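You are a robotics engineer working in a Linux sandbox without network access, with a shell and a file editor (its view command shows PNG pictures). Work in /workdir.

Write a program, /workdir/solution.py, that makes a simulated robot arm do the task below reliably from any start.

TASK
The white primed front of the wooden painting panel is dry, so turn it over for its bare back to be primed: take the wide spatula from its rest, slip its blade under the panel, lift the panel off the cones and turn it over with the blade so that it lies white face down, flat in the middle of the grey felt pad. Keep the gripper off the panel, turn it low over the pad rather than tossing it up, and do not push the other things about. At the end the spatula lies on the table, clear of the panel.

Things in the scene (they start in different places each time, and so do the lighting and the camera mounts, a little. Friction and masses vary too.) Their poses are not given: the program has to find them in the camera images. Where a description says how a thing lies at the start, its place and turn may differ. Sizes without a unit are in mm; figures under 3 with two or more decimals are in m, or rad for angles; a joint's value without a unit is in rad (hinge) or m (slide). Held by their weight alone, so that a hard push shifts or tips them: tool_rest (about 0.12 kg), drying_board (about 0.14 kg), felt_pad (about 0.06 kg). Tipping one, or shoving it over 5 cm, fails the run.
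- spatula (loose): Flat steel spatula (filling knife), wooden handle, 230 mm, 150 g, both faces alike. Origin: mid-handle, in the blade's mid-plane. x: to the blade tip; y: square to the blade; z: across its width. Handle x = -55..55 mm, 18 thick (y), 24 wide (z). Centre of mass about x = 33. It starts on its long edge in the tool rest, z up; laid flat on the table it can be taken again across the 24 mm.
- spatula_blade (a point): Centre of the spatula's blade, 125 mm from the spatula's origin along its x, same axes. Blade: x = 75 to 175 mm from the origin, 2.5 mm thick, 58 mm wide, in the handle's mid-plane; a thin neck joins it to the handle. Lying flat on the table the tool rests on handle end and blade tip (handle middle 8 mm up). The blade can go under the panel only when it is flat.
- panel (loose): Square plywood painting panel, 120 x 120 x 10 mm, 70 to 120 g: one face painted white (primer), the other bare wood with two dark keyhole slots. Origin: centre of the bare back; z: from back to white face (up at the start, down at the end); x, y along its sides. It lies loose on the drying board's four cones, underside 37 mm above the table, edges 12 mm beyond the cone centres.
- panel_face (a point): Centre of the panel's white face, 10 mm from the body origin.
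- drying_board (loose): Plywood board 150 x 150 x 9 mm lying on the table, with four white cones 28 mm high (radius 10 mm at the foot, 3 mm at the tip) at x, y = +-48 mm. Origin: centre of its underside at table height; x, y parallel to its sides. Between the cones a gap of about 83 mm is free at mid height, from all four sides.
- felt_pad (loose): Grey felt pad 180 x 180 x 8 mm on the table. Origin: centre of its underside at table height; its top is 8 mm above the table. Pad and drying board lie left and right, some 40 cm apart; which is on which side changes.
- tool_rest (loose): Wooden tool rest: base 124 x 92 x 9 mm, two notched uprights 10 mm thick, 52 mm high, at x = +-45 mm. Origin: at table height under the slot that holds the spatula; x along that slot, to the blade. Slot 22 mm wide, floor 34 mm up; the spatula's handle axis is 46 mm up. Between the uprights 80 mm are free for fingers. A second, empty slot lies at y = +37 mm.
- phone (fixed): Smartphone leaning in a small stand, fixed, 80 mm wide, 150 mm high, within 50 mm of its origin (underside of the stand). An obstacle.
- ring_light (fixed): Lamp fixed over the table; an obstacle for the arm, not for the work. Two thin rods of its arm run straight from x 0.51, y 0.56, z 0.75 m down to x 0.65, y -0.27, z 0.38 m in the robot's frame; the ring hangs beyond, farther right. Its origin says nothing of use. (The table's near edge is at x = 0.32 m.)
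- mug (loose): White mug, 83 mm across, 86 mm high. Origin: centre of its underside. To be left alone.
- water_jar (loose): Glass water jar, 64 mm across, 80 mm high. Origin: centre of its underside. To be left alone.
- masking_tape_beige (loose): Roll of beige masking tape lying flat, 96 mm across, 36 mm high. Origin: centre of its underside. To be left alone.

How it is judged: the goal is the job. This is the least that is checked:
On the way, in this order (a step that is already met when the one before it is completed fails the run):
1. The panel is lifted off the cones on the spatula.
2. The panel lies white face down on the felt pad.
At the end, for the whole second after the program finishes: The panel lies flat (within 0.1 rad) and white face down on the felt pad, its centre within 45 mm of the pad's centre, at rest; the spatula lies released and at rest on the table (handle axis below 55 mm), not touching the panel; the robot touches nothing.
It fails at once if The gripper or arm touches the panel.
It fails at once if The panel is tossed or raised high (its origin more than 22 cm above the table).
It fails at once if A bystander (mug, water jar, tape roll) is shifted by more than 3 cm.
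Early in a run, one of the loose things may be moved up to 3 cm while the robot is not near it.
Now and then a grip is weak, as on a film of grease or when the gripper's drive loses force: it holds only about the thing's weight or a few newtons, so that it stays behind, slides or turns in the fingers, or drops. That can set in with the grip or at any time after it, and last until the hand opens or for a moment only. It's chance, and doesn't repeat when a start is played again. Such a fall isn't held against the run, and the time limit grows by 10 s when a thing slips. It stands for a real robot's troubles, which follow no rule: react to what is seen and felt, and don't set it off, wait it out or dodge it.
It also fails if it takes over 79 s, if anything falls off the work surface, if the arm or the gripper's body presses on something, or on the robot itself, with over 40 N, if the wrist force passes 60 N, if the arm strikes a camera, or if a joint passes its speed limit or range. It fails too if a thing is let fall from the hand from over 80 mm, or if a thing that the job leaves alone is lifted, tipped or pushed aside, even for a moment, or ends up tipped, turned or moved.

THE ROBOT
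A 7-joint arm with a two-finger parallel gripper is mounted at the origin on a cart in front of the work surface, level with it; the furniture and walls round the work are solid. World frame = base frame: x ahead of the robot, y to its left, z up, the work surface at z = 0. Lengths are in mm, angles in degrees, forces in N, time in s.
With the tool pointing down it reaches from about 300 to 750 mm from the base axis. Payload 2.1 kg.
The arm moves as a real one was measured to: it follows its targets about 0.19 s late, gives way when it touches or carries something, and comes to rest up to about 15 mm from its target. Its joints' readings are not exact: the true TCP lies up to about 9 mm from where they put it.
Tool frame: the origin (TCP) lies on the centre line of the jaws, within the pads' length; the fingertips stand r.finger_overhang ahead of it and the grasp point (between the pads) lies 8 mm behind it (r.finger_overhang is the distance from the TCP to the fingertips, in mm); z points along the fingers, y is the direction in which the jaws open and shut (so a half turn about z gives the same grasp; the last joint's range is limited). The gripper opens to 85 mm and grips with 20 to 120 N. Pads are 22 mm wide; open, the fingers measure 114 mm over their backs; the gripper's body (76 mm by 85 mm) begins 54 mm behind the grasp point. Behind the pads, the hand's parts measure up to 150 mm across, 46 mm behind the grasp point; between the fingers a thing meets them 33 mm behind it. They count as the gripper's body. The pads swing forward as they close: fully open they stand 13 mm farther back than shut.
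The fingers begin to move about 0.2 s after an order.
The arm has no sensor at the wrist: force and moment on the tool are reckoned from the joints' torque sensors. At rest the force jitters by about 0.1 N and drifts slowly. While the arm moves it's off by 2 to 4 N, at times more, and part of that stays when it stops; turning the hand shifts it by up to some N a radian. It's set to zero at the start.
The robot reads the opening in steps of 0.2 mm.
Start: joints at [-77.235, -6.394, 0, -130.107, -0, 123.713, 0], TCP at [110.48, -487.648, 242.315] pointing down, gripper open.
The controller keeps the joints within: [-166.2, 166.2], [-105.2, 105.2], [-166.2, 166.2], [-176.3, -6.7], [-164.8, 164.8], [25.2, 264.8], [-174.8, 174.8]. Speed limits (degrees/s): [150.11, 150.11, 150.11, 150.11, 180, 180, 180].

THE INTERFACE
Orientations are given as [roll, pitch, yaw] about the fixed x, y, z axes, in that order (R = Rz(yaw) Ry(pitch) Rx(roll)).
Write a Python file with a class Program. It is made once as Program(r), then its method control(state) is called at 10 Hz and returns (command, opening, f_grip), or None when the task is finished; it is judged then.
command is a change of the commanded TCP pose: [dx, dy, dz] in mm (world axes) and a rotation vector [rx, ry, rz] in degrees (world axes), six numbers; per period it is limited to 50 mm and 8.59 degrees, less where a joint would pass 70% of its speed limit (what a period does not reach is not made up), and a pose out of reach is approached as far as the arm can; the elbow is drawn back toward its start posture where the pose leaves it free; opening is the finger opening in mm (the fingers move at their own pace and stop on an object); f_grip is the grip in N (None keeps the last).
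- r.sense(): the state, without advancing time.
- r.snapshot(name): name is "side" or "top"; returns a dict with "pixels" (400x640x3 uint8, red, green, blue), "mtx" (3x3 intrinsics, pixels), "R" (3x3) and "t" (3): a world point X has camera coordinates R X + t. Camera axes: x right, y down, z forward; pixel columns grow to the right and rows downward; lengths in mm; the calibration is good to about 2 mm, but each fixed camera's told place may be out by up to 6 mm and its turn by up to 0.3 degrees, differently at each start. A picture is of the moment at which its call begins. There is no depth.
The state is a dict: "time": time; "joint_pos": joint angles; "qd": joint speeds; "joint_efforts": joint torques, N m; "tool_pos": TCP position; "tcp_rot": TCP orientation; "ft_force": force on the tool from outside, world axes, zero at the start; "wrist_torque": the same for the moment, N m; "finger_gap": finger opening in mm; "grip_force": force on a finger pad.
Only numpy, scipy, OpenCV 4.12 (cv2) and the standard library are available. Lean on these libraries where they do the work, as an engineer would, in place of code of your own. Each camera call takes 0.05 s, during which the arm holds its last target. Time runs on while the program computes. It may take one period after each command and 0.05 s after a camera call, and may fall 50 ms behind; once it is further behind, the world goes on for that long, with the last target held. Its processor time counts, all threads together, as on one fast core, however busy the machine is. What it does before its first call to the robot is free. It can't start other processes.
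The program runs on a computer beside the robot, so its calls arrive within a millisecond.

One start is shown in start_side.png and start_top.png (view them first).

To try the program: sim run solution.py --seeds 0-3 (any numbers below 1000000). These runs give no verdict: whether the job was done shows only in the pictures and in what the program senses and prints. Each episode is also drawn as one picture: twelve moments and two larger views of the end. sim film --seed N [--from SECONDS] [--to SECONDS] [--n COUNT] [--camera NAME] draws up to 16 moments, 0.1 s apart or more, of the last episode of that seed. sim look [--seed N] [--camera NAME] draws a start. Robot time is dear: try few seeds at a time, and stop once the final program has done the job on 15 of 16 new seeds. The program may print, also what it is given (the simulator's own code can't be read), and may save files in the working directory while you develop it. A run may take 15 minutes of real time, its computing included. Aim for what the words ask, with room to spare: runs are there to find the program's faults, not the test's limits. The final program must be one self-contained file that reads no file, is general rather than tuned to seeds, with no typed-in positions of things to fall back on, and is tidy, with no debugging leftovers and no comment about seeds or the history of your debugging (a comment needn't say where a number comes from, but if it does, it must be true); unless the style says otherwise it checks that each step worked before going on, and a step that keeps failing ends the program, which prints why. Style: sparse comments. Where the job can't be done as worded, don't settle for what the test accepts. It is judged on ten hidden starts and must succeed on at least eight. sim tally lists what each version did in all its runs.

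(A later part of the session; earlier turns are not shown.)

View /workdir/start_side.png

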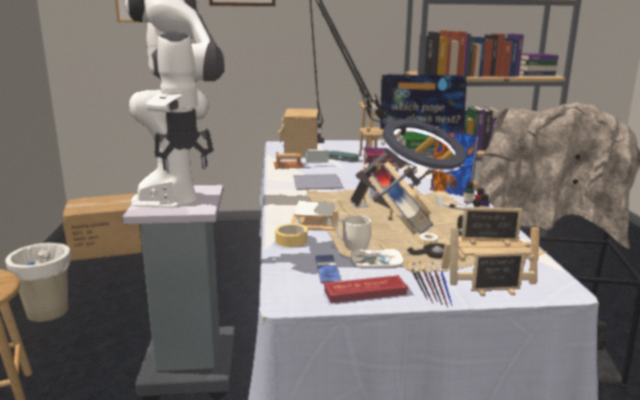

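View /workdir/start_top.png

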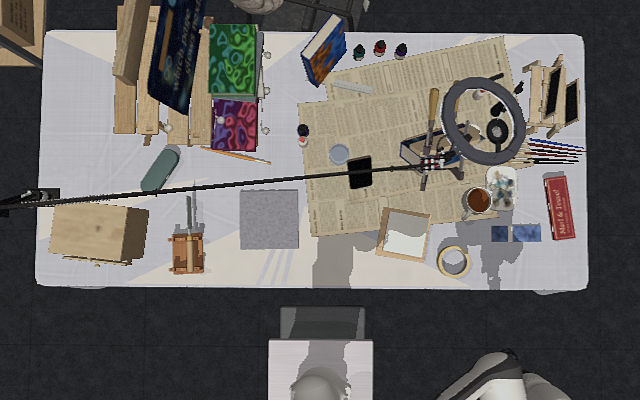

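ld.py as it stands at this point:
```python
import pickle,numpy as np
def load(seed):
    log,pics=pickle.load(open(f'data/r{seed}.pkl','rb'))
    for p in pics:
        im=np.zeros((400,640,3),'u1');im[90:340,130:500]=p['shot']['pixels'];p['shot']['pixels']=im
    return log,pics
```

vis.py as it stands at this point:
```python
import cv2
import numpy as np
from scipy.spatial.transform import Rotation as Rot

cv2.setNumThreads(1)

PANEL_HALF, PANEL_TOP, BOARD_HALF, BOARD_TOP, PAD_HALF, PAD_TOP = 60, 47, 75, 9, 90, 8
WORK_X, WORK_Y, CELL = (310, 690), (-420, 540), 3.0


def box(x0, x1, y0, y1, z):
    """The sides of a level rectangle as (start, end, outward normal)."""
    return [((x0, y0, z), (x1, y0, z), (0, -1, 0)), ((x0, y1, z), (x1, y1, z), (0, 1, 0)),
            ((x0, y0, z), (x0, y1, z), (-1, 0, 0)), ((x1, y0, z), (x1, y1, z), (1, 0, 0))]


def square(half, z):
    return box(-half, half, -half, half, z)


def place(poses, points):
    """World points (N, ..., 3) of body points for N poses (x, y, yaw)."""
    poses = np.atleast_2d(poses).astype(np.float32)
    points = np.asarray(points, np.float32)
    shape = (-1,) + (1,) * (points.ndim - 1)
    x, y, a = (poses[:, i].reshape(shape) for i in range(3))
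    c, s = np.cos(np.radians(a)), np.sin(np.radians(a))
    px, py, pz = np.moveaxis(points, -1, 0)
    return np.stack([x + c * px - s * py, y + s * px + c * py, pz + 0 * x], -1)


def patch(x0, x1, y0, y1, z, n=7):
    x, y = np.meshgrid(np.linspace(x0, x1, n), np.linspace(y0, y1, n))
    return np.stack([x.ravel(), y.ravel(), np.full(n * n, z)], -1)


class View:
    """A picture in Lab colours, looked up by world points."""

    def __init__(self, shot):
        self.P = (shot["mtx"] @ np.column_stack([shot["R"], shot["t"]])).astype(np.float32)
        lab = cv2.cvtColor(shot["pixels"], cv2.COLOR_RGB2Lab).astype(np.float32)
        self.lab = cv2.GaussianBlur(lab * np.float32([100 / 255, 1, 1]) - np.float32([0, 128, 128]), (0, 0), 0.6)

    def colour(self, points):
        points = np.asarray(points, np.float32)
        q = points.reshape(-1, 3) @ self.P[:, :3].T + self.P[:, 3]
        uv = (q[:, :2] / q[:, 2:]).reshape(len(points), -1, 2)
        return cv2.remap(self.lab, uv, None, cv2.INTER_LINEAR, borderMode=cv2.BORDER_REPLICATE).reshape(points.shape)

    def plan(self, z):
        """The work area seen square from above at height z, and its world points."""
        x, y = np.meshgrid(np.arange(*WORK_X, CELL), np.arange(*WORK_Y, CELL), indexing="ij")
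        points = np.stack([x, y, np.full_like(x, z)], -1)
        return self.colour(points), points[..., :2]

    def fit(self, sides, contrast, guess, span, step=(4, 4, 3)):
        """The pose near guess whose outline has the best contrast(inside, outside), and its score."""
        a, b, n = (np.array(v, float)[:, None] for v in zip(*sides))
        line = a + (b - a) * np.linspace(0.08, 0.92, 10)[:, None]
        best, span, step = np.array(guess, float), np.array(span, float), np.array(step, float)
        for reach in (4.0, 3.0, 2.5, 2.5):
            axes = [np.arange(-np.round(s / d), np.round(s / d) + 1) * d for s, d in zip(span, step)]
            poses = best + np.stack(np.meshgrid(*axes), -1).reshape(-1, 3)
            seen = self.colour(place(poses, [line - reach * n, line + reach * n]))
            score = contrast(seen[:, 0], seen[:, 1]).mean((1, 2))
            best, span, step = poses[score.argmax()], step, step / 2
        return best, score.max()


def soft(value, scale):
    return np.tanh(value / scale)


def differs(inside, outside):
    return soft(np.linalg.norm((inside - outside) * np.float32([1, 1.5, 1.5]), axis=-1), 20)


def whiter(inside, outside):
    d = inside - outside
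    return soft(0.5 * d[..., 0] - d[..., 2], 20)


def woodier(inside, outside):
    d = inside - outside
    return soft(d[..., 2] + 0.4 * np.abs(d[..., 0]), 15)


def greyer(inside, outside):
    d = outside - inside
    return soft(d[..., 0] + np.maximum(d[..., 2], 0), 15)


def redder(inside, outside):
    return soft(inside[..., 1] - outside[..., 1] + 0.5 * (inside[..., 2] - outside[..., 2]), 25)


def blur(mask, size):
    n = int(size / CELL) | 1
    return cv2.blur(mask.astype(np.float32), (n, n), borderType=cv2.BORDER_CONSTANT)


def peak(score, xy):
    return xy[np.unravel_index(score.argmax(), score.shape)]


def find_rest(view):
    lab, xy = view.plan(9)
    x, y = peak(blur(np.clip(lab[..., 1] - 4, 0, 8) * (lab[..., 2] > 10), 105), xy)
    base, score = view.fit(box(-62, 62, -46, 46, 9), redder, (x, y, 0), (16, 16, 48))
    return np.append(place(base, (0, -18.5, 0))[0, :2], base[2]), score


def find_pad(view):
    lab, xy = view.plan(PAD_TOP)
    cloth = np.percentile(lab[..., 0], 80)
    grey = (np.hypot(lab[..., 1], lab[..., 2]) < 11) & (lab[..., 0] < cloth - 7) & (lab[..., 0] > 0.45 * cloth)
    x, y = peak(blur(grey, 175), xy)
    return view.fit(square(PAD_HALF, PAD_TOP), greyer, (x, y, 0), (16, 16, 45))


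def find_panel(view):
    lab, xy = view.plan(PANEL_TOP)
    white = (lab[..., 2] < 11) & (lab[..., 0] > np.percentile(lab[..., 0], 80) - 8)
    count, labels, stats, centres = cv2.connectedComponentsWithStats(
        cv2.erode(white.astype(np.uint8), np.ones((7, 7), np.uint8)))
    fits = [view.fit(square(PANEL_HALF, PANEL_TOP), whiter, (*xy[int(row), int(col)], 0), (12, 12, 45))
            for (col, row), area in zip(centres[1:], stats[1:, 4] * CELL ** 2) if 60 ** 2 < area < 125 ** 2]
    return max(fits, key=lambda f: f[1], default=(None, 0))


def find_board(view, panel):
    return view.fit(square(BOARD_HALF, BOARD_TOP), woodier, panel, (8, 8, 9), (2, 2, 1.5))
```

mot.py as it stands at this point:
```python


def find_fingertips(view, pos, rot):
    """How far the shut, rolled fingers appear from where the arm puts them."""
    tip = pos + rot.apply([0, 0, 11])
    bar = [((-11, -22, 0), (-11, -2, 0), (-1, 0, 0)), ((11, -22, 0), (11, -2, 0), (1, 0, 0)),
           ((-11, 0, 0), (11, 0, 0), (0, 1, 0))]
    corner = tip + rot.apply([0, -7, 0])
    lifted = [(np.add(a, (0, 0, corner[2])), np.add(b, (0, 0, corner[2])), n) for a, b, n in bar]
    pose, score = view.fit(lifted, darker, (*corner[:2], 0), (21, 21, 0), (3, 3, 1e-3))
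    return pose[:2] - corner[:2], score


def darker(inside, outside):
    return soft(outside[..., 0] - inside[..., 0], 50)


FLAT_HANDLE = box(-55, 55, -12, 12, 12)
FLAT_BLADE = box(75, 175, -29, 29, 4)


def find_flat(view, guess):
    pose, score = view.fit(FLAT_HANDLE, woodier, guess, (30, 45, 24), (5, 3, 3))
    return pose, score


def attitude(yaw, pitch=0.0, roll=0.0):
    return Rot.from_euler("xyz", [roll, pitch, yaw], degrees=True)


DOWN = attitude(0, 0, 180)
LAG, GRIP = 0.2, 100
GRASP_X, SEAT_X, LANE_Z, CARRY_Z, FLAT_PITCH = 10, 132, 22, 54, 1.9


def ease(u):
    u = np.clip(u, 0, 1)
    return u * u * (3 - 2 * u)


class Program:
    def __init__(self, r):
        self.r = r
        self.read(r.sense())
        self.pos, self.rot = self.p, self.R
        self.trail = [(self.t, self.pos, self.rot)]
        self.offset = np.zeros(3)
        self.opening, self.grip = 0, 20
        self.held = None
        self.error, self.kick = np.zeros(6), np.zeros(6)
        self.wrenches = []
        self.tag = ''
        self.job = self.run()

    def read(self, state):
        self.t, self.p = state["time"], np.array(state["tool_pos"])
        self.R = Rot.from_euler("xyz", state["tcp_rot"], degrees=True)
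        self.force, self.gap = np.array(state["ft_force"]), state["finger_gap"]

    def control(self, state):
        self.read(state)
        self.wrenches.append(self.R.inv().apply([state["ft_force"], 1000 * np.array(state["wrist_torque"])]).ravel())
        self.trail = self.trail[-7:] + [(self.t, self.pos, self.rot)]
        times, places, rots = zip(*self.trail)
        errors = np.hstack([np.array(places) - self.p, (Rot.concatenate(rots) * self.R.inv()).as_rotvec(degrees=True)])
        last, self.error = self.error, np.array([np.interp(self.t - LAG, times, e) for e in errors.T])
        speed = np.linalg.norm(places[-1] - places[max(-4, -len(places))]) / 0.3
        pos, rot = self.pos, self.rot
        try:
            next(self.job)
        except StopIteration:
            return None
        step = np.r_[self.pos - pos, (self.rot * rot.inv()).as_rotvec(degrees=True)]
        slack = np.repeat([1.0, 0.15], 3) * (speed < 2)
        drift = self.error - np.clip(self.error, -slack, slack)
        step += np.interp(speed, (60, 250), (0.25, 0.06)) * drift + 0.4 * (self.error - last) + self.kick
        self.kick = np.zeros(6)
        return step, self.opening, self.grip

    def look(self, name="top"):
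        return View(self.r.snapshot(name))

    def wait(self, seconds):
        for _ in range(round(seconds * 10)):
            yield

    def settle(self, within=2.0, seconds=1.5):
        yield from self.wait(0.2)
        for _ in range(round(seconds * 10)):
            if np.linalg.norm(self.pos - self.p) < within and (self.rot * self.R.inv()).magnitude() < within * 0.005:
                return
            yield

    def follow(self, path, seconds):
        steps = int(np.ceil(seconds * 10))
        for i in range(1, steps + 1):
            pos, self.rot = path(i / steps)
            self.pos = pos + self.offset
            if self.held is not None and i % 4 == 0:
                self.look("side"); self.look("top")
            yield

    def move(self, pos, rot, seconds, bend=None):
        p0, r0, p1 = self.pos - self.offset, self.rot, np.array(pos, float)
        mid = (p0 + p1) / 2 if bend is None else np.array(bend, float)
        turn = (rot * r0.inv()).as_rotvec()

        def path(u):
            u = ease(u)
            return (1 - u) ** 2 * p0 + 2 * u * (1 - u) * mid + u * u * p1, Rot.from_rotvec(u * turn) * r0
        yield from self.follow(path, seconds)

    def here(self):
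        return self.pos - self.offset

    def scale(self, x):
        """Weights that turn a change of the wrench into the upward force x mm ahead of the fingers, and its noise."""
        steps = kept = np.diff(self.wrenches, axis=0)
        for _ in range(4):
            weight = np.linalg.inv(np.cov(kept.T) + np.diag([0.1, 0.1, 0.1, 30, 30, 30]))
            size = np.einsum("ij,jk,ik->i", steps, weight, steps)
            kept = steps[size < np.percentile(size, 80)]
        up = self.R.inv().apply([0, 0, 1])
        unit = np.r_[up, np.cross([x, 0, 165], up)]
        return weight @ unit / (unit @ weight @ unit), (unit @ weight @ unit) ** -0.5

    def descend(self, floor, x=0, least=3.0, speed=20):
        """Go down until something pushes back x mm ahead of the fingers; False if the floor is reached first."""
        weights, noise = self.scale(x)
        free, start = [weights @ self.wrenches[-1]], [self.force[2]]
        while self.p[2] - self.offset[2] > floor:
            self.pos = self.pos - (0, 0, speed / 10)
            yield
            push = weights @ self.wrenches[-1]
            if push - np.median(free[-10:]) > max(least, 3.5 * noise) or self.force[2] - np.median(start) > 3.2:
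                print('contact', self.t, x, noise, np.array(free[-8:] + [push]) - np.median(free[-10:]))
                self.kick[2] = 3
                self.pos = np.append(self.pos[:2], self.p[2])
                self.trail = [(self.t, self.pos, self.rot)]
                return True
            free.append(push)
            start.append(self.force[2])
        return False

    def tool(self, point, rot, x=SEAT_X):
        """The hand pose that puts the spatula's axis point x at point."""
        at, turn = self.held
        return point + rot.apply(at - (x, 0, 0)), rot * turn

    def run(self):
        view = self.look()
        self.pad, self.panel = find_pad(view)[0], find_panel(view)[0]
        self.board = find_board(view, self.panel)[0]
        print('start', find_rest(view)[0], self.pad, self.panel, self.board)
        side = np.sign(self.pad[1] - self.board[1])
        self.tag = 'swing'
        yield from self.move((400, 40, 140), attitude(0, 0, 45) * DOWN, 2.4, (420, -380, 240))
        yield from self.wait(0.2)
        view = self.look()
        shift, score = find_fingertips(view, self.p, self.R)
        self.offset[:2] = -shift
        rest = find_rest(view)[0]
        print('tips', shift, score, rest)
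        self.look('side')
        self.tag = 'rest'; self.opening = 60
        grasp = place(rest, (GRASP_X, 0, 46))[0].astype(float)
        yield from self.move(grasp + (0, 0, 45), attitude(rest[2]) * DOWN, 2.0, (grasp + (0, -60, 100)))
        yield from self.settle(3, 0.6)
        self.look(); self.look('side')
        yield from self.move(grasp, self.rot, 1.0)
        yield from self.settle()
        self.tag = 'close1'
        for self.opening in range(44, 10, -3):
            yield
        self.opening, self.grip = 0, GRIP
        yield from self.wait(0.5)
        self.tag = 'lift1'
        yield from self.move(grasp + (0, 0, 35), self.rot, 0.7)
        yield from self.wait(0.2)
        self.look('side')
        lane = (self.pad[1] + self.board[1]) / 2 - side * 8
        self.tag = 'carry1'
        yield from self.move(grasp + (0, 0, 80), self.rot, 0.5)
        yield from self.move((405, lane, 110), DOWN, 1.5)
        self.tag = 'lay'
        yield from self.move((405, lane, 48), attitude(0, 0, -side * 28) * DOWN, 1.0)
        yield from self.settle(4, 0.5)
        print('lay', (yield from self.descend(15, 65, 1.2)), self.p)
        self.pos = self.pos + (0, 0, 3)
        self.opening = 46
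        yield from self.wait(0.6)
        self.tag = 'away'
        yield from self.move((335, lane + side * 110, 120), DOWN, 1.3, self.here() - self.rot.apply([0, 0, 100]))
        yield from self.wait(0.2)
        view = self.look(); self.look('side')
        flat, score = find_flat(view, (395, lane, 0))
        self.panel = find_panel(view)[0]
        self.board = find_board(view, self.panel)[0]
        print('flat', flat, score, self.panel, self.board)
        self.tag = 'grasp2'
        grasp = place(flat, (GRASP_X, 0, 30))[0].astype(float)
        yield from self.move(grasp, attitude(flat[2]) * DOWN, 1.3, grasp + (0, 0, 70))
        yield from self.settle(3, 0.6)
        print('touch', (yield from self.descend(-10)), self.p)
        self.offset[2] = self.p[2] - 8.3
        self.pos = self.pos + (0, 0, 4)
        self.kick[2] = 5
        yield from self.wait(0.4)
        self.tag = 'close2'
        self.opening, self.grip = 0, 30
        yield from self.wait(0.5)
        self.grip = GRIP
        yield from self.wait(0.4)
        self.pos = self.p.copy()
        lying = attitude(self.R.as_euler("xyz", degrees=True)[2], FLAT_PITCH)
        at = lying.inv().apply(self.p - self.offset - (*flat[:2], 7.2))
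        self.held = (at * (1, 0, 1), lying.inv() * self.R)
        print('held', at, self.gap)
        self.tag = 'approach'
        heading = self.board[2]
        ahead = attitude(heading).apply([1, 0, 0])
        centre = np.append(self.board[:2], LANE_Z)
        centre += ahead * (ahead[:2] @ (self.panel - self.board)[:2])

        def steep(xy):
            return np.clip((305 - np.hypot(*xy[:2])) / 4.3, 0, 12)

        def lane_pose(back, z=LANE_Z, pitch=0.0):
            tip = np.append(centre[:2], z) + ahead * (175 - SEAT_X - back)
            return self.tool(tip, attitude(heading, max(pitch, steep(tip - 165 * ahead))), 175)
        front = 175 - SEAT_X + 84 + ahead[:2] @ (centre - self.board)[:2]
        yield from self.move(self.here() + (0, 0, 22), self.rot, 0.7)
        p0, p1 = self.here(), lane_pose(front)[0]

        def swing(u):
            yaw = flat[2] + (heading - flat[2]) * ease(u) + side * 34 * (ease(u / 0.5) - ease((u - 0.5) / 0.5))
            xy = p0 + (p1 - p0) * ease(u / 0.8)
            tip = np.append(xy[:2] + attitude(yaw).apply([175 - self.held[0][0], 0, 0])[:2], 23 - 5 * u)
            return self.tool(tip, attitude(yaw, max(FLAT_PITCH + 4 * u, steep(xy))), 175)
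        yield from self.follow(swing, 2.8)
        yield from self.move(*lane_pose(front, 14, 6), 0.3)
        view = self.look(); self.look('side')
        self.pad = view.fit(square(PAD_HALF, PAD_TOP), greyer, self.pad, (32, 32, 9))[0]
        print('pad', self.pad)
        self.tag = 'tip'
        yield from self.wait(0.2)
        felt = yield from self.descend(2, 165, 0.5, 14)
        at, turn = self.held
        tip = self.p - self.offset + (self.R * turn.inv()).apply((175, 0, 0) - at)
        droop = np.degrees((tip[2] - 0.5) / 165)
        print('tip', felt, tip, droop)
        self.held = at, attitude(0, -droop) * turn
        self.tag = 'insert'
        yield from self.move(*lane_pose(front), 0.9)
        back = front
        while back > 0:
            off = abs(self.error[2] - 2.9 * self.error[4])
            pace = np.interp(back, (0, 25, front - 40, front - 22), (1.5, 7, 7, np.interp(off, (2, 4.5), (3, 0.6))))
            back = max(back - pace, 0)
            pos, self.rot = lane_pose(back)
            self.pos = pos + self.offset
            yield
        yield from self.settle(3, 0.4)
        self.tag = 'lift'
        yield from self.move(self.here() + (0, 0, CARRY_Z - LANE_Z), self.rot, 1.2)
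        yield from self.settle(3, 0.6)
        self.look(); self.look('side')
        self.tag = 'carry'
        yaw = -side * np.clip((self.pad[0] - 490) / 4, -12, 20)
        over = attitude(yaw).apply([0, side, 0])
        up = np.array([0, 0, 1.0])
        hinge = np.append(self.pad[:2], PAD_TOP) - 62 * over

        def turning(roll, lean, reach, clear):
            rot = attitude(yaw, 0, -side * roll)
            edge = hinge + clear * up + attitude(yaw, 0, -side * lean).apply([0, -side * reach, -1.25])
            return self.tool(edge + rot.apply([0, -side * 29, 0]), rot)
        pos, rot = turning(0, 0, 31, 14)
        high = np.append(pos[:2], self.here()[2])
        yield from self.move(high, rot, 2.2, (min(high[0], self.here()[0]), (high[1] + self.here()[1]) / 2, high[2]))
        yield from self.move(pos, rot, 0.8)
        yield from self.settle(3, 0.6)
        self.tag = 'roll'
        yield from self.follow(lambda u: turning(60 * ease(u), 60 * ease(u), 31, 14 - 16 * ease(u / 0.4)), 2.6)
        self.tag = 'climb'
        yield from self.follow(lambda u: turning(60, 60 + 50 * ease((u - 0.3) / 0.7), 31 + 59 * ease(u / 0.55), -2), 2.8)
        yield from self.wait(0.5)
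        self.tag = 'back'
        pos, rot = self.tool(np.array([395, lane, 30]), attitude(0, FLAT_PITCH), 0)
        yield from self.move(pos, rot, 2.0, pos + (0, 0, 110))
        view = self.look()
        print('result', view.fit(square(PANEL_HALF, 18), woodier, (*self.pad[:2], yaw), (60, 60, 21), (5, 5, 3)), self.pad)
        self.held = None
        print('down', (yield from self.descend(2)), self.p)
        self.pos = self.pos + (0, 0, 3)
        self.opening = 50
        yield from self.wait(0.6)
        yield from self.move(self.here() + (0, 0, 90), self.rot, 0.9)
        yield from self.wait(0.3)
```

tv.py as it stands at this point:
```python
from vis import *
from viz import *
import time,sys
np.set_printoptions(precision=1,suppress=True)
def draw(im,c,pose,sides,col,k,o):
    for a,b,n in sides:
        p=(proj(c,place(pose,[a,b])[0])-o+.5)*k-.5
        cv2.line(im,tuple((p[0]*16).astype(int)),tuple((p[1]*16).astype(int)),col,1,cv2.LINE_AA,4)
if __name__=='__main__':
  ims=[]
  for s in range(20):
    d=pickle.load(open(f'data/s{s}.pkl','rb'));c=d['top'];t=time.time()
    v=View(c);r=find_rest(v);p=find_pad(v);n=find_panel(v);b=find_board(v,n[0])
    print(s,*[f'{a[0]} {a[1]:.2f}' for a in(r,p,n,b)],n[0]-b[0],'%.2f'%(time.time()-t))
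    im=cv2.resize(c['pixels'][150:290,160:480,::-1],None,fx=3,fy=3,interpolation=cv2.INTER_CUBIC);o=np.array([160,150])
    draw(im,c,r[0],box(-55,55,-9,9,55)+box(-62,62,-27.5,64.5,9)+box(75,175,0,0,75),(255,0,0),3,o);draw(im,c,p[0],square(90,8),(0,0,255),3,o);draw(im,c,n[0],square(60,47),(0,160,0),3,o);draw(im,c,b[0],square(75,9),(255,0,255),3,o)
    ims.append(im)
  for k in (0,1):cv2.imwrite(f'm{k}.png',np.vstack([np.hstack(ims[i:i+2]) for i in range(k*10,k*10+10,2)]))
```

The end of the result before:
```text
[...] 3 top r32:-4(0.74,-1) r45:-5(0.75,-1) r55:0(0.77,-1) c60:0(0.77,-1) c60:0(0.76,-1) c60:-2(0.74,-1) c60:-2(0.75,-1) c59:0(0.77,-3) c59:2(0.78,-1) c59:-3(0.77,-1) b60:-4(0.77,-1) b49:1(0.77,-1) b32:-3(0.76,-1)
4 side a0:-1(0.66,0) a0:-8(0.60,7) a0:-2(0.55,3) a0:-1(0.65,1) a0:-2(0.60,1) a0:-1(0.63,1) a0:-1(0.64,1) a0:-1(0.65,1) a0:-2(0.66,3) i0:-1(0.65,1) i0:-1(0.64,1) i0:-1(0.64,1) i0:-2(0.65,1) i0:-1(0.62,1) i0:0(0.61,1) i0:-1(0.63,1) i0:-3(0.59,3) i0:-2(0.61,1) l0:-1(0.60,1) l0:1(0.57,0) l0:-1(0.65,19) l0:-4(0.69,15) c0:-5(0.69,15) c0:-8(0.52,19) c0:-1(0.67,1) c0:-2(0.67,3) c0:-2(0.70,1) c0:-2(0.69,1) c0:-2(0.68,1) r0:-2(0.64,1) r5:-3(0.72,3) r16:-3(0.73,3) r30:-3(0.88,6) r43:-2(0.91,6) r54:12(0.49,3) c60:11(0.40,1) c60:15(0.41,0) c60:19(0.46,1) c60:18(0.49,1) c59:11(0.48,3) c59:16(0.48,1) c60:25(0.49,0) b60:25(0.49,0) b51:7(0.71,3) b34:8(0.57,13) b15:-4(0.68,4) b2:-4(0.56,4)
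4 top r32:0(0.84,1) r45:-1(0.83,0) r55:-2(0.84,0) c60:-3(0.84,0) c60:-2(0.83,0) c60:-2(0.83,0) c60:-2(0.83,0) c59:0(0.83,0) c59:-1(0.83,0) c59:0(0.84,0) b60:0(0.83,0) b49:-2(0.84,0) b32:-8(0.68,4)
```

```bash
cd /workdir; cat > solution.py <<'E'
"""Turn the painting panel over onto the felt pad with the spatula.

The spatula is taken from its rest, laid flat and taken again from above. Its blade lifts the panel
off the cones, stands it on one edge on the pad and tips it over.
Units are mm, degrees, N and s. A planar pose is (x, y, yaw) as the top camera sees it.
"""
import cv2
import numpy as np
from scipy.spatial.transform import Rotation as Rot

cv2.setNumThreads(1)

PANEL_HALF, PANEL_THICK, PANEL_TOP = 60, 10, 47
BOARD_HALF, BOARD_TOP = 75, 9
PAD_HALF, PAD_TOP = 90, 8
TIP_X, BLADE_HALF, BLADE_FACE = 175, 29, 1.25
REST_AXIS_Z, FLAT_AXIS_Z = 46, 8

GRASP_X, SEAT_X = 10, 132       # places of the fingers and of the panel's centre along the spatula
LANE_Z, CARRY_Z = 22, 58        # blade heights under the panel and over the cones
CLEARING_X = 395                # where the handle is laid down, between pad and board
HINGE, ROLL = 68, 60            # the panel's foot stands this far before the pad's centre; roll of the blade
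GRIP, SOFT_GRIP, OPENING = 100, 20, 46
TIP_STIFFNESS = 0.7             # N/mm at the tip of the held spatula
LAG, TRIES = 0.2, 4

UP = np.array([0.0, 0.0, 1.0])


class Trouble(Exception):
    """A step went wrong but can be tried again."""


class Failed(Exception):
    """The job cannot go on."""


def attitude(yaw, pitch=0.0, roll=0.0):
    return Rot.from_euler("xyz", [roll, pitch, yaw], degrees=True)


DOWN = attitude(0, 0, 180)


def angles(rot):
    return rot.as_euler("xyz", degrees=True)


def ease(u):
    u = np.clip(u, 0, 1)
    return u * u * (3 - 2 * u)


def at_height(xy, z):
    return np.array([xy[0], xy[1], z], float)


def apart(a, b):
    return np.hypot(a[0] - b[0], a[1] - b[1])


def outline(x0, x1, y0, y1, z):
    """The sides of a rectangle as (start, end, outward normal)."""
    return [((x0, y0, z), (x1, y0, z), (0, -1, 0)), ((x0, y1, z), (x1, y1, z), (0, 1, 0)),
            ((x1, y0, z), (x1, y1, z), (1, 0, 0)), ((x0, y0, z), (x0, y1, z), (-1, 0, 0))]


def square(half, z):
    return outline(-half, half, -half, half, z)


def place(poses, points):
    """Body points placed at each of N planar poses, as (N, ..., 3)."""
    poses, points = np.atleast_2d(poses).astype(np.float32), np.asarray(points, np.float32)
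    x, y, yaw = poses.T.reshape((3, -1) + (1,) * (points.ndim - 1))
    c, s = np.cos(np.radians(yaw)), np.sin(np.radians(yaw))
    px, py, pz = np.moveaxis(points, -1, 0)
    return np.stack([x + c * px - s * py, y + s * px + c * py, pz + 0 * x], -1)


# Contrasts between the Lab colours just inside and just outside an outline, from -1 to 1.

def differs(inside, outside):
    return np.tanh(np.linalg.norm(inside - outside, axis=-1) / 25)


def darker(inside, outside):
    return np.tanh((outside - inside)[..., 0] / 50)


def whiter(inside, outside):
    return np.tanh((inside - outside) @ np.float32([0.5, 0, -1]) / 20)


def redder(inside, outside):
    return np.tanh((inside - outside) @ np.float32([0, 1, 0.5]) / 25)


def woodier(inside, outside):
    d = inside - outside
    return np.tanh((d[..., 2] + 0.4 * np.abs(d[..., 0])) / 15)


def greyer(inside, outside):
    d = outside - inside
    return np.tanh((np.maximum(d[..., 0], 0) + np.maximum(d[..., 2], 0)) / 15) * (inside[..., 2] < 11)


class View:
    """A picture in Lab colours, looked up by world points."""

    def __init__(self, shot):
        self.eye = -shot["R"].T @ shot["t"]
        self.camera = (shot["mtx"] @ np.column_stack([shot["R"], shot["t"]])).astype(np.float32)
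        lab = cv2.cvtColor(shot["pixels"], cv2.COLOR_RGB2Lab) * np.float32([100 / 255, 1, 1])
        self.lab = cv2.GaussianBlur(lab - np.float32([0, 128, 128]), (0, 0), 0.6)

    def colour(self, points):
        q = points.reshape(-1, 3).astype(np.float32) @ self.camera[:, :3].T + self.camera[:, 3]
        uv = (q[:, :2] / q[:, 2:]).reshape(len(points), -1, 2)
        return cv2.remap(self.lab, uv, None, cv2.INTER_LINEAR, borderMode=cv2.BORDER_REPLICATE).reshape(points.shape)

    def fit(self, sides, contrast, guess, span, step=(4, 4, 3), plane=None):
        """The planar pose within span of guess whose outline shows the best contrast, and that contrast."""
        start, end, normal = (np.array(v, float)[:, None] for v in zip(*sides))
        best, span, step = (np.array(v, float) for v in (guess, span, step))
        free = span > 0
        while True:
            axes = [np.arange(-n, n + 1) * d for n, d in zip(np.round(span / step), step)]
            poses = best + np.stack(np.meshgrid(*axes), -1).reshape(-1, 3)
            line = start + (end - start) * np.linspace(0.1, 0.9, 4 if len(poses) > 5000 else 10)[:, None]
            reach = np.clip(step[0], 2.5, 7)
            scores = []
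            for batch in np.array_split(poses, len(poses) // 5000 + 1):
                points = place(batch, [line - reach * normal, line + reach * normal])
                if plane is not None:
                    points = plane[0] + points @ plane[1].as_matrix().T
                seen = self.colour(points)
                scores.append(contrast(seen[:, 0], seen[:, 1]).mean((1, 2)))
            scores = np.concatenate(scores)
            best = poses[scores.argmax()]
            if step[0] < 0.8:
                return best, scores.max()
            span, step = step * free, step / 2

    def find(self, name, sides, contrast, least, near=None, span=(32, 32, 9), step=6):
        """A thing's pose, sought near a guess or else all over the near part of the table."""
        if near is None:
            pose, score = self.fit(sides, contrast, (495, 60, 0), (135, 450, 40), (step, step, 8))
        else:
            pose, score = self.fit(sides, contrast, near, span)
        if score < least:
            raise Trouble(f"the {name} is not seen")
        return pose

    def pad(self, near=None):
        return self.find("pad", square(PAD_HALF, PAD_TOP), greyer, 0.35, near, step=10)

    def panel(self, near=None):
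        return self.find("panel on the cones", square(PANEL_HALF, PANEL_TOP), whiter, 0.35, near)

    def board(self, panel):
        return self.find("drying board", square(BOARD_HALF, BOARD_TOP), woodier, 0.35, panel, (12, 12, 9))

    def rest(self, near=None):
        return self.find("tool rest", outline(-62, 62, -27.5, 64.5, 9), redder, 0.25, near, step=9)

    def lying_handle(self, near, span):
        return self.find("spatula", outline(-55, 55, -12, 12, 12), woodier, 0.5, near, span)

    def fingertip(self, corner):
        """Where the end of the shut fingers, pointing to the left, is seen."""
        pose = self.find("gripper", outline(-11, 11, -22, 0, corner[2])[1:], darker, 0.25,
                         at_height(corner, 0), (24, 24, 0))
        return pose[:2]

    def upright_blade(self, origin, yaw, guess, span):
        """Shift along, shift up and tilt of the blade, standing on edge, about the fingers."""
        sides = outline(75 - GRASP_X, TIP_X - GRASP_X, -BLADE_HALF, BLADE_HALF, 0)
        return self.fit(sides, differs, guess, span, plane=(origin, attitude(yaw, 0, 90)))

    def droop(self, grasp, rot):
        """By how much the held handle dips from its expected attitude; 0 if it is not made out."""
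        across = np.cross(rot.apply([1, 0, 0]), grasp - self.eye)
        across /= np.linalg.norm(across)
        dips = np.arange(-6.0, 32)
        along = (rot * Rot.from_euler("y", dips, degrees=True)).apply([1, 0, 0])
        stations = np.r_[-56:-19:6, 20:41:4]
        shifts = np.arange(-30, 31, 1.5)
        lab = self.colour(grasp + along[:, None, None] * stations[:, None] + shifts[:, None, None] * across)
        wood = lab[..., 1] + lab[..., 2]
        bar = (wood[:, 9:-13] + wood[:, 13:-9]) / 2
        score = (np.tanh((bar - wood[:, :-22]) / 25) + np.tanh((bar - wood[:, 22:]) / 25)).mean(-1).max(1) / 2
        return dips[score.argmax()] if score.max() > 0.45 else 0.0


class Arm:
    """Tracks a goal pose; its motions are generators that yield once per control period."""

    def __init__(self, r):
        self.r = r
        self.read(r.sense())
        self.goal, self.goal_rot = self.pos, self.rot
        self.trail = []
        self.error, self.kick = np.zeros(6), np.zeros(6)
        self.offset = np.zeros(3)       # the arm's reading minus the place as seen and felt
        self.opening, self.grip = 0, SOFT_GRIP
        self.watch = None

    def read(self, state):
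        self.time, self.gap, self.pinch = state["time"], state["finger_gap"], state["grip_force"]
        self.pos, self.force = np.array(state["tool_pos"]), np.array(state["ft_force"])
        self.rot = Rot.from_euler("xyz", state["tcp_rot"], degrees=True)

    def step(self, state, job):
        self.read(state)
        self.trail = self.trail[-4:] + [(self.time, self.goal, self.goal_rot)]
        times, goals, rots = zip(*self.trail)
        behind = np.hstack([np.array(goals) - self.pos,
                            (Rot.concatenate(rots) * self.rot.inv()).as_rotvec(degrees=True)])
        last, self.error = self.error, np.array([np.interp(self.time - LAG, times, e) for e in behind.T])
        speed = np.linalg.norm(goals[-1] - goals[0]) / 0.4
        next(job)
        advance = np.r_[self.goal - goals[-1], (self.goal_rot * rots[-1].inv()).as_rotvec(degrees=True)]
        slack = np.repeat([1.0, 0.15], 3) * (speed < 2)     # no wind-up against the joints' friction
        drift = self.error - np.clip(self.error, -slack, slack)
        correction = np.interp(speed, (60, 250), (0.25, 0.06)) * drift + 0.4 * (self.error - last) + self.kick
        self.kick = np.zeros(6)
        return advance + correction, self.opening, self.grip

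    def aim(self):
        return self.goal - self.offset

    def where(self):
        return self.pos - self.offset

    def look(self, camera="top"):
        return View(self.r.snapshot(camera))

    def wait(self, seconds):
        for _ in range(round(seconds * 10)):
            yield

    def settle(self, within, seconds):
        yield from self.wait(0.2)
        for _ in range(round(seconds * 10)):
            if np.linalg.norm(self.goal - self.pos) < within:
                return
            yield

    def trace(self, poses):
        free = self.force
        for pos, rot in poses:
            if self.watch:
                self.watch()
            if np.linalg.norm(self.force - free) > 15 and np.linalg.norm(self.force) > 15:
                self.give_way()
                raise Trouble("the hand ran into something")
            self.goal, self.goal_rot = pos + self.offset, rot
            yield

    def follow(self, path, seconds):
        steps = int(np.ceil(seconds * 10))
        yield from self.trace(path(i / steps) for i in range(1, steps + 1))

    def move(self, pos, rot, seconds, bend=None):
        start, start_rot, end = self.aim(), self.goal_rot, np.array(pos, float)
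        bend = (start + end) / 2 if bend is None else np.array(bend, float)
        turn = (rot * start_rot.inv()).as_rotvec()

        def path(u):
            u = ease(u)
            return (1 - u) ** 2 * start + 2 * u * (1 - u) * bend + u * u * end, Rot.from_rotvec(u * turn) * start_rot
        yield from self.follow(path, seconds)

    def rise(self, height, seconds):
        yield from self.move(self.aim() + height * UP, self.goal_rot, seconds)

    def give_way(self):
        self.goal = self.pos
        self.trail = [(self.time, self.goal, self.goal_rot)]

    def descend(self, floor, speed=20, firm=2.6):
        """Go down until something pushes back, and return that force; 0 if the floor comes first."""
        forces = [self.force[2]] * 2
        while self.where()[2] > floor:
            self.goal = self.goal - speed / 10 * UP
            yield
            forces.append(self.force[2])
            before, push = np.array(forces[-2:]) - np.median(forces[:-2])
            if push > firm + 2.4 or (push > firm and before > firm - 1):
                self.goal = at_height(self.goal, self.pos[2])
                self.trail = [(self.time, self.goal, self.goal_rot)]
                self.kick[2] = 4
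                return push
        return 0.0


class Program:
    def __init__(self, r):
        self.arm = Arm(r)
        self.overhang = r.finger_overhang
        self.panel_on = "cones"
        self.lying = None       # where the spatula should lie and how far from there to search; None in its rest
        self.held = None        # the hand's position and attitude on the flat spatula
        self.crumbs = []        # hand poses that lead back out of a tight place
        self.periods, self.suspect = 0, False
        self.job = self.run()

    def control(self, state):
        try:
            return self.arm.step(state, self.job)
        except StopIteration:
            return None

    def run(self):
        try:
            yield from self.survey()
            for _ in range(TRIES):
                try:
                    yield from self.work()
                    return
                except Trouble as why:
                    print(f"{self.arm.time:.1f} s: {why}")
                    yield from self.recover()
            raise Failed(f"still not done after {TRIES} tries")
        except (Trouble, Failed) as why:
            print(f"Giving up: {why}")

    def work(self):
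        if self.lying is None:
            yield from self.fetch()
        if self.panel_on != "pad":
            yield from self.take_lying()
            if self.panel_on == "cones":
                yield from self.scoop()
            yield from self.turn_over()
            yield from self.put_down()
        yield from self.check_end()

    def survey(self):
        """Find the things, then show the fingers to the camera to tie the arm's readings to it."""
        arm = self.arm
        view = arm.look()
        self.rest, self.pad, self.panel = view.rest(), view.pad(), view.panel()
        self.side = np.sign(self.pad[1] - self.panel[1])
        yield from arm.move((CLEARING_X, self.clearing()[1], 140), attitude(0, 0, 45) * DOWN, 2.4, (420, -400, 240))
        yield from arm.wait(0.3)
        corner = arm.pos + arm.rot.apply([0, -7, self.overhang])
        arm.offset[:2] = corner[:2] - arm.look().fingertip(corner)

    def clearing(self):
        return np.array([CLEARING_X, (self.pad[1] + self.panel[1]) / 2 - 6 * self.side, 0.0])

    def fetch(self):
        """Take the spatula from its rest and lay it flat."""
        arm = self.arm
        arm.opening, arm.grip = 60, SOFT_GRIP
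        yield from arm.move((self.rest[0] - 40, self.rest[1] - 170, 140), attitude(0, 0, 15) * DOWN, 1.3)
        view = arm.look()
        self.rest, self.pad = view.rest(self.rest), view.fit(square(PAD_HALF, PAD_TOP), greyer, self.pad, (32, 32, 0))[0]
        yaw = self.rest[2]
        grasp = place(self.rest, (GRASP_X, 0, REST_AXIS_Z))[0].astype(float)
        standing, score = arm.look("side").upright_blade(grasp, yaw, (0, 0, 0), (20, 20, 0))
        if score < 0.45:
            self.lying = self.rest, (140, 140, 60)
            raise Trouble("the spatula is not in its rest")
        yield from arm.move(grasp + 38 * UP, attitude(yaw) * DOWN, 1.3, grasp + 80 * UP)
        yield from arm.settle(4, 0.5)
        yield from arm.move(grasp, arm.goal_rot, 0.9)
        yield from arm.settle(2.5, 0.7)
        for arm.opening in range(40, 12, -3):
            yield
        arm.opening, arm.grip = 0, GRIP
        yield from arm.wait(0.5)
        taken = arm.where()
        for height in (16, 64):
            yield from arm.rise(height, 0.7)
            yield from arm.wait(0.2)
            seen = arm.look("side").upright_blade(grasp + arm.where() - taken, yaw, standing, (4, 16, 36))[0]
            if arm.gap < 10 or seen[1] - standing[1] + 2 * seen[2] < -10:
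                arm.grip = SOFT_GRIP
                yield from arm.move(grasp + 6 * UP, arm.goal_rot, 1.2)
                raise Trouble("the spatula did not come up with the hand")
        yield from self.lay_flat()

    def lay_flat(self):
        """Set the upright spatula down leaning, so that it settles on its face."""
        arm = self.arm
        spot = self.clearing() + (GRASP_X, 0, 0)
        arm.watch = self.watch_gap
        yield from arm.move(spot + 115 * UP, DOWN, 1.6)
        yield from arm.move(spot + 42 * UP, attitude(0, 0, -28 * self.side) * DOWN, 1.1)
        yield from arm.wait(0.3)
        yield from self.set_down(32)

    def watch_gap(self):
        if self.arm.gap < 10:
            self.lying, self.held = (self.under_hand(), (140, 140, 60)), None
            raise Trouble("the spatula was dropped")

    def watch_grip(self):
        self.watch_gap()
        arm = self.arm
        self.crumbs.append((arm.aim(), arm.goal_rot))
        self.periods += 1
        if arm.pinch < 0.3 * GRIP:
            raise Trouble("the grip went weak")
        if self.periods % 3 and not self.suspect:
            return
        grasp, rot = self.spatula_at(self.held[0][0])
        roll = abs(angles(rot)[0])
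        if 22 < roll < 42:      # neither camera sees the handle well
            return
        dipped = arm.look("side" if roll <= 22 else "top").droop(grasp, rot) > 5
        if dipped and self.suspect:
            raise Trouble("the spatula turned in the fingers")
        self.suspect = dipped

    def under_hand(self):
        yaw = angles(self.arm.rot)[2]
        return at_height(self.arm.where() - attitude(yaw).apply([GRASP_X, 0, 0]), yaw)

    def spatula_at(self, x):
        """Where the held spatula's axis point x is, and the spatula's attitude."""
        at, turn = self.held
        rot = self.arm.rot * turn.inv()
        return self.arm.where() + rot.apply((x, 0, 0) - at), rot

    def hand_for(self, point, rot, x):
        """The hand pose that puts the spatula's axis point x at point."""
        at, turn = self.held
        return point + rot.apply(at - (x, 0, 0)), rot * turn

    def set_down(self, highest):
        """Lower the spatula to the table and let go. One that hangs askew is eased level on the way."""
        arm = self.arm
        arm.watch = None
        yield from arm.descend(0)
        if arm.where()[2] > highest:
            arm.grip = SOFT_GRIP
            yield from arm.descend(highest - 8, firm=6)
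        self.lying, self.held = (self.under_hand(), (32, 48, 24)), None
        arm.goal = arm.goal + 3 * UP
        yield from self.let_go()

    def let_go(self):
        """Open, and draw the hand out of the top camera's way."""
        arm = self.arm
        arm.opening = OPENING
        yield from arm.wait(0.6)
        aside = (335, self.clearing()[1] + 100 * self.side, 125)
        yield from arm.move(aside, DOWN, 1.3, arm.aim() - arm.goal_rot.apply([0, 0, 120]))

    def take_lying(self):
        arm = self.arm
        yield from arm.wait(0.2)
        view = arm.look()
        handle = view.lying_handle(*self.lying)
        grasp = place(handle, (GRASP_X, 0, 28))[0].astype(float)
        if self.panel_on == "cones":
            self.panel = view.panel(self.panel)
            self.board = view.board(self.panel)
            if apart(grasp, self.board) < 135:
                raise Failed("the spatula lies too near the panel to be taken")
        arm.opening = OPENING
        yield from arm.move(grasp, attitude(handle[2]) * DOWN, 1.2 + apart(grasp, arm.aim()) / 600, grasp + 90 * UP)
        yield from arm.settle(4, 0.5)
        if not (yield from arm.descend(-10)) or arm.where()[2] > 23:
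            raise Trouble("the fingers did not reach the table beside the handle")
        arm.offset[2] = arm.pos[2] - (self.overhang - 2.7)      # half open, the pads stand a little back
        arm.goal = arm.goal + 4 * UP
        yield from arm.wait(0.4)
        arm.opening, arm.grip = 0, 30
        yield from arm.wait(0.5)
        arm.grip = GRIP
        yield from arm.wait(0.3)
        if arm.gap < 10:
            raise Trouble("the fingers missed the handle")
        arm.give_way()
        if arm.gap < 18.5:
            yield from arm.rise(90, 1.0)
            yield from self.lay_flat()
            raise Trouble("the spatula stood on its edge")
        level = attitude(angles(arm.rot)[2], 0.3)
        at = level.inv().apply(arm.where() - at_height(handle, FLAT_AXIS_Z))
        self.held = at * (1, 0, 1), level.inv() * arm.rot
        self.crumbs, self.suspect = [], False
        if apart(handle, self.clearing()) > 70 and self.panel_on == "cones":
            yield from arm.rise(75, 1.0)
            raise Trouble("the spatula lay out of place")
        arm.watch = self.watch_grip

    def scoop(self):
        """Swing the blade in low before the board, feel for its height, slip it under the panel and lift."""
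        arm = self.arm
        heading = self.board[2]
        ahead = attitude(heading).apply([1, 0, 0])
        centre = at_height(self.board, 0)
        front, deepest = -BOARD_HALF - 9, ahead @ at_height(self.panel - self.board, 0) + TIP_X - SEAT_X
        length = TIP_X - self.held[0][0]

        def pose(hand, yaw, z, pitch=0.0):
            pitch = max(pitch, np.clip((305 - np.hypot(*hand[:2])) / 4.3, 0, 12))    # keeps the wrist off the base
            return self.hand_for(at_height(hand + attitude(yaw).apply([length, 0, 0]), z), attitude(yaw, pitch), TIP_X)

        def in_lane(depth, z=LANE_Z, pitch=0.0):
            return pose(centre + (depth - length) * ahead, heading, z, pitch)

        def swing(u):
            yaw = start_yaw + (heading - start_yaw) * ease(u) + 34 * self.side * ease(1 - abs(2 * u - 1))
            hand = start + (centre + (front - length) * ahead - start) * ease(u / 0.8)
            return pose(hand, yaw, 24 - 14 * ease((u - 0.6) / 0.4), 7 * ease(u))

        yield from arm.rise(24, 0.7)
        start, start_yaw = arm.aim(), angles(arm.goal_rot)[2]
        yield from arm.follow(swing, 2.8)
        self.pad = arm.look().pad(self.pad)
        yield from arm.wait(0.2)

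        push = yield from arm.descend(arm.aim()[2] - 24, speed=14)
        dip = np.degrees((self.spatula_at(TIP_X)[0][2] + min(push, 4.5) / TIP_STIFFNESS - BLADE_FACE) / length)
        if not push or abs(dip) > 3.5:
            raise Trouble("the blade's tip is not where it should be")
        self.held = self.held[0], attitude(0, -dip) * self.held[1]
        yield from arm.move(*in_lane(front), 0.9)

        def insertion():
            depth = front
            while depth < deepest:
                astray = abs(arm.error[2] - np.radians(arm.error[4]) * length)
                creep = np.interp(astray, (2, 4.5), (3, 0.6))
                depth += np.interp(depth, (-PANEL_HALF - 2, -PANEL_HALF + 16, deepest - 25, deepest), (creep, 7, 7, 1.5))
                yield in_lane(min(depth, deepest))
        yield from arm.trace(insertion())
        yield from arm.wait(0.2)
        if apart(arm.look().panel(self.panel), self.panel) > 8:
            raise Trouble("the blade pushed the panel")
        yield from arm.rise(CARRY_Z - LANE_Z, 1.3)
        yield from arm.rise(0, 0.4)

    def turn_over(self):
        """Carry the panel to the pad, roll it onto its edge and push it past upright."""
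        arm, side = self.arm, self.side
        yaw = -side * np.clip((self.pad[0] - 490) / 4, -12, 20)     # come from the middle of the table
        over = attitude(yaw).apply([0, side, 0])
        foot = at_height(self.pad, PAD_TOP) - HINGE * over

        if self.panel_on == "blade":
            yield from arm.rise(24, 0.9)
        start, start_rot = self.spatula_at(SEAT_X)
        start_yaw, end = angles(start_rot)[2], foot - 30 * over

        def carry(u):
            early = end[0] < start[0]       # keep to the near side, away from the jar and the phone
            x = start[0] + (end[0] - start[0]) * ease(u / 0.5 if early else u / 0.5 - 1)
            y = start[1] + (end[1] - start[1]) * ease(u)
            z = np.interp(abs(y - start[1]), (135, 225), (start[2], 30))
            if abs(y - start[1]) > 12:
                self.panel_on, self.crumbs = "blade", []
            return self.hand_for(np.array([x, y, z]), attitude(start_yaw + (yaw - start_yaw) * ease(u)), SEAT_X)
        yield from arm.follow(carry, 1.2 + apart(start, end) / 220)
        yield from arm.wait(0.2)

        seat, rot = self.spatula_at(SEAT_X)
        seen = arm.look().find("panel on the blade", square(PANEL_HALF, seat[2] + BLADE_FACE + PANEL_THICK), whiter,
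                               0.2, at_height(seat, yaw), (32, 24, 15))
        along, across, _ = rot.inv().apply(at_height(seen, seat[2]) - seat)
        overhang = PANEL_HALF + side * across - BLADE_HALF

        def pose(roll, lean, reach, clear):
            """The blade's lower edge lies against the panel's back, reach from its foot."""
            edge = foot + clear * UP + attitude(yaw, 0, -side * lean).apply([0, -side * reach, -BLADE_FACE])
            rot = attitude(yaw, 0, -side * roll)
            return self.hand_for(edge + rot.apply([0, -side * BLADE_HALF, 0]), rot, SEAT_X + along)

        def stand(u):
            return pose(ROLL * ease(u), ROLL * ease(u), overhang, 14 - 16 * ease(u / 0.4))

        def tip(u):
            lean = ROLL + (110 - ROLL) * ease((u - 0.3) / 0.7)
            if lean > 88:
                arm.watch = None
            return pose(ROLL, lean, overhang + (90 - overhang) * ease(u / 0.55), -2)

        yield from arm.move(*stand(0), 0.8)
        yield from arm.follow(stand, 2.5)
        yield from arm.follow(tip, 2.7)
        yield from arm.wait(0.5)
        self.panel_on, self.crumbs = "pad", []

    def put_down(self):
        arm = self.arm
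        pos, rot = self.hand_for(self.clearing() + 26 * UP, attitude(0, 2), 0)
        yield from arm.move(pos, rot, 2.0, at_height(pos, max(arm.aim()[2], pos[2])))
        yield from arm.wait(0.2)
        yield from self.set_down(20)

    def check_end(self):
        arm = self.arm
        yield from arm.move(arm.aim() + (0, -100 * self.side, 20), DOWN, 0.7)
        yield from arm.wait(0.3)
        view = arm.look()
        self.pad = view.fit(square(PAD_HALF, PAD_TOP), greyer, self.pad, (16, 16, 6))[0]
        panel, score = view.fit(square(PANEL_HALF, PAD_TOP + PANEL_THICK), woodier, self.pad, (64, 64, 45), (5, 5, 5))
        if score < 0.55:
            raise Failed("the panel's bare back is not seen on the pad")
        print(f"The panel lies bare side up, {apart(panel, self.pad):.0f} mm from the middle of the pad.")

    def recover(self):
        """Back out the way the blade came, lay the spatula in the clearing and draw the hand away."""
        arm = self.arm
        arm.watch, arm.grip = None, SOFT_GRIP
        if self.held is not None:
            yield from arm.wait(0.2)
            yield from arm.trace(self.crumbs[:7:-1])
            self.crumbs = []
            yield from self.put_down()
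        elif arm.opening == 0 or arm.aim()[2] < 100:
            yield from self.let_go()
E
cat > tv.py <<'E'
from solution import *
from ld import *
import time,pickle
np.set_printoptions(precision=1,suppress=True,linewidth=200)
f0=View.fit;sc=[]
def fit(*a,**k):
    r=f0(*a,**k);sc.append(round(float(r[1]),2));return r
View.fit=fit
for s in range(20):
    d=pickle.load(open(f'data/s{s}.pkl','rb'));t=time.time();sc.clear()
    v=View(d['top']);r=v.rest();p=v.pad();n=v.panel();b=v.board(n);t=time.time()-t
    g=place(r,(10,0,46))[0];u=View(d['side']).upright_blade(g,r[2],(0,0,0),(20,20,0))
    print(s,r,p,n,b,u[0],sc,'%.2f'%t)
for s in range(5):
    log,pics=load(s);r=View(pics[0]['shot']).rest();g=place(r,(10,0,46))[0];ref=None
    taken=[l for l in log if l['tag']=='close1'][-1]['tool_pos']
    for p in [p for p in pics if p['name']=='side'][:6]:
        v=View(p['shot']);a=v.upright_blade(g,r[2],(0,0,0),(20,20,0))
        if ref is None: ref=a[0]
        print(s,p['tag'],*a, *(v.upright_blade(g+p['st']['tool_pos']-taken,r[2],ref,(4,16,36)) if p['tag']=='lift1' else ''))
E
python3 tv.py
```

```text
0 [397.1 387.4 -18.5] [499.4 150.6  -4.5] [ 495.8 -315.8  -12. ] [ 494.8 -314.2   -8.6] [-5.  2.  0.] [0.6, 0.89, 0.72, 0.71, 0.41] 0.32
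1 [468.  354.2   6. ] [ 520.  -253.1    5.5] [528.8 118.5   9. ] [528.8 121.5   7.5] [12.5 -9.5  0. ] [0.67, 0.87, 0.84, 0.75, 0.33] 0.25
2 [429.8 446.4  -5.5] [456.9 261.2  14.5] [ 504.8 -153.8    2. ] [ 502.2 -152.2    3.5] [-5.   9.5  0. ] [0.59, 0.9, 0.78, 0.67, 0.33] 0.22
3 [398.8 375.6   0. ] [476.2 178.1  20.5] [ 488.2 -211.5    7. ] [ 486.8 -213.5   10.4] [  4. -12.   0.] [0.58, 0.8, 0.82, 0.71, 0.39] 0.18
4 [392.6 443.1 -11. ] [ 465.  -166.9    1.5] [501.8 235.5   5. ] [497.2 237.    3.9] [-0.5  3.   0. ] [0.64, 0.69, 0.8, 0.85, 0.4] 0.18
5 [424.1 303.6  -8. ] [452.5 138.1   7.5] [ 425.2 -279.8   -6. ] [ 424.2 -281.2   -6.4] [-9.  3.  0.] [0.67, 0.75, 0.82, 0.85, 0.49] 0.18
6 [515.8 354.8 -17. ] [518.1  80.    8. ] [ 450. -288.   10.] [ 452.  -290.     9.2] [-8.  9.  0.] [0.55, 0.69, 0.75, 0.72, 0.38] 0.18
7 [471.9 389.1  -3.5] [ 483.8 -264.4   -3. ] [585.  144.8 -11. ] [582.5 144.2  -9.5] [-9.5 -4.5  0. ] [0.63, 0.79, 0.67, 0.85, 0.48] 0.18
8 [443.2 408.8  14.5] [512.5 206.2   1.5] [ 501.  -222.8    1. ] [ 500.  -223.8   -2. ] [ 8.5 -8.5  0. ] [0.71, 0.72, 0.82, 0.85, 0.33] 0.18
9 [483.8 369.9  11.5] [566.9 171.2   5. ] [ 506.2 -224.2  -13. ] [ 504.2 -222.2  -12.6] [-18.   6.   0.] [0.63, 0.64, 0.78, 0.76, 0.45] 0.17
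10 [438.2 399.8 -13. ] [ 445.6 -297.5    5. ] [519.8 123.  -11. ] [518.8 126.5  -8.4] [-5.  7.  0.] [0.59, 0.89, 0.74, 0.75, 0.25] 0.17
11 [511.3 361.5 -28. ] [ 456.2 -255.6    4. ] [538.5 177.    0. ] [538.  174.5  -3. ] [-18.  15.   0.] [0.57, 0.84, 0.81, 0.83, 0.29] 0.25
12 [449.4 408.2  -4. ] [ 461.9 -204.4   13.5] [431.2 247.5  17. ] [427.2 248.   15.5] [-15.   -7.5   0. ] [0.65, 0.86, 0.78, 0.85, 0.38] 0.23
13 [488.2 411.6 -16. ] [ 439.4 -255.6    2.5] [482.2 198.   10. ] [486.2 196.5  11.1] [-9.  -1.5  0. ] [0.55, 0.85, 0.72, 0.79, 0.41] 0.17
14 [416.8 395.8  21. ] [ 469.4 -169.4   12.5] [420.  239.2   2. ] [419.  236.2   1.6] [-1.5 -5.5  0. ] [0.58, 0.92, 0.74, 0.78, 0.35] 0.17
15 [420.8 350.8  -8. ] [ 525.6 -254.4   15.5] [515.2 167.2  13. ] [517.2 167.2  14.1] [ 3.5 -2.   0. ] [0.59, 0.67, 0.74, 0.82, 0.38] 0.17
16 [414.6 398.1  -8. ] [ 484.4 -216.9   17.5] [471.  205.5  14. ] [473. 206.  11.] [ 4. -1.  0.] [0.68, 0.69, 0.79, 0.84, 0.4] 0.18
17 [413.4 378.9  -1. ] [ 465.  -150.6   -3.5] [493.5 212.2   7. ] [492.  215.2   9.6] [-0.5 -8.5  0. ] [0.49, 0.84, 0.82, 0.78, 0.33] 0.18
18 [456.2 440.8  -6.5] [ 544.4 -258.8   -9.5] [559.5 113.2   4. ] [558.  112.8   6.6] [-0.5  6.5  0. ] [0.6, 0.87, 0.8, 0.77, 0.4] 0.17
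19 [463.5 393.  -20.5] [ 491.9 -205.     1.5] [539.2 227.2  -6. ] [539.2 226.2  -3. ] [-12.5   9.    0. ] [0.57, 0.83, 0.68, 0.8, 0.28] 0.18
0 swing [-4.5  2.   0. ] 0.4048074
0 rest [-4.5  2.   0. ] 0.4028687
0 lift1 [-16.5 -23.5   0. ] 0.29599103 [ -6. -13.   6.] 0.38579798
0 away [-17.5 -21.    0. ] 0.26663935
0 approach [6. 5. 0.] 0.31780735
0 approach [ 7.  13.5  0. ] 0.30307156
1 swing [12.5 -8.5  0. ] 0.33349195
1 rest [12.5 -8.5  0. ] 0.3353588
1 lift1 [10.5 26.   0. ] 0.33284858 [11.5 -3.5 -3.8] 0.33787423
1 away [-9. -7.  0.] 0.265912
1 approach [-9. -8.  0.] 0.25240952
1 approach [-9. -7.  0.] 0.2683199
2 swing [-5.   9.5  0. ] 0.32547516
2 rest [-5.   9.5  0. ] 0.32629472
2 lift1 [-23. -16.   0.] 0.33046636 [-8.5 13.  -1.1] 0.3176629
2 away [-23.  -20.5   0. ] 0.27016082
2 approach [-23.  -20.5   0. ] 0.26959252
2 approach [-23.  -20.5   0. ] 0.27071947
3 swing [  3.5 -12.    0. ] 0.38673392
3 rest [  4. -12.   0.] 0.38729316
3 lift1 [-1. 15.  0.] 0.32830295 [  1.5  -4.  -11.6] 0.40657568
3 away [ 7.5 18.5  0. ] 0.24296737
3 approach [-4.  21.5  0. ] 0.31484696
3 approach [ 1.5 18.5  0. ] 0.36448917
4 swing [-0.5  2.5  0. ] 0.4018813
4 rest [-0.5  3.   0. ] 0.4017915
4 lift1 [-3.5 21.5  0. ] 0.2388827 [-1.5 -3.5  2.6] 0.34157795
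4 away [ 9.  22.5  0. ] 0.23416361
4 approach [ 8.  19.5  0. ] 0.30125675
4 approach [ 9.  22.5  0. ] 0.33230716
```

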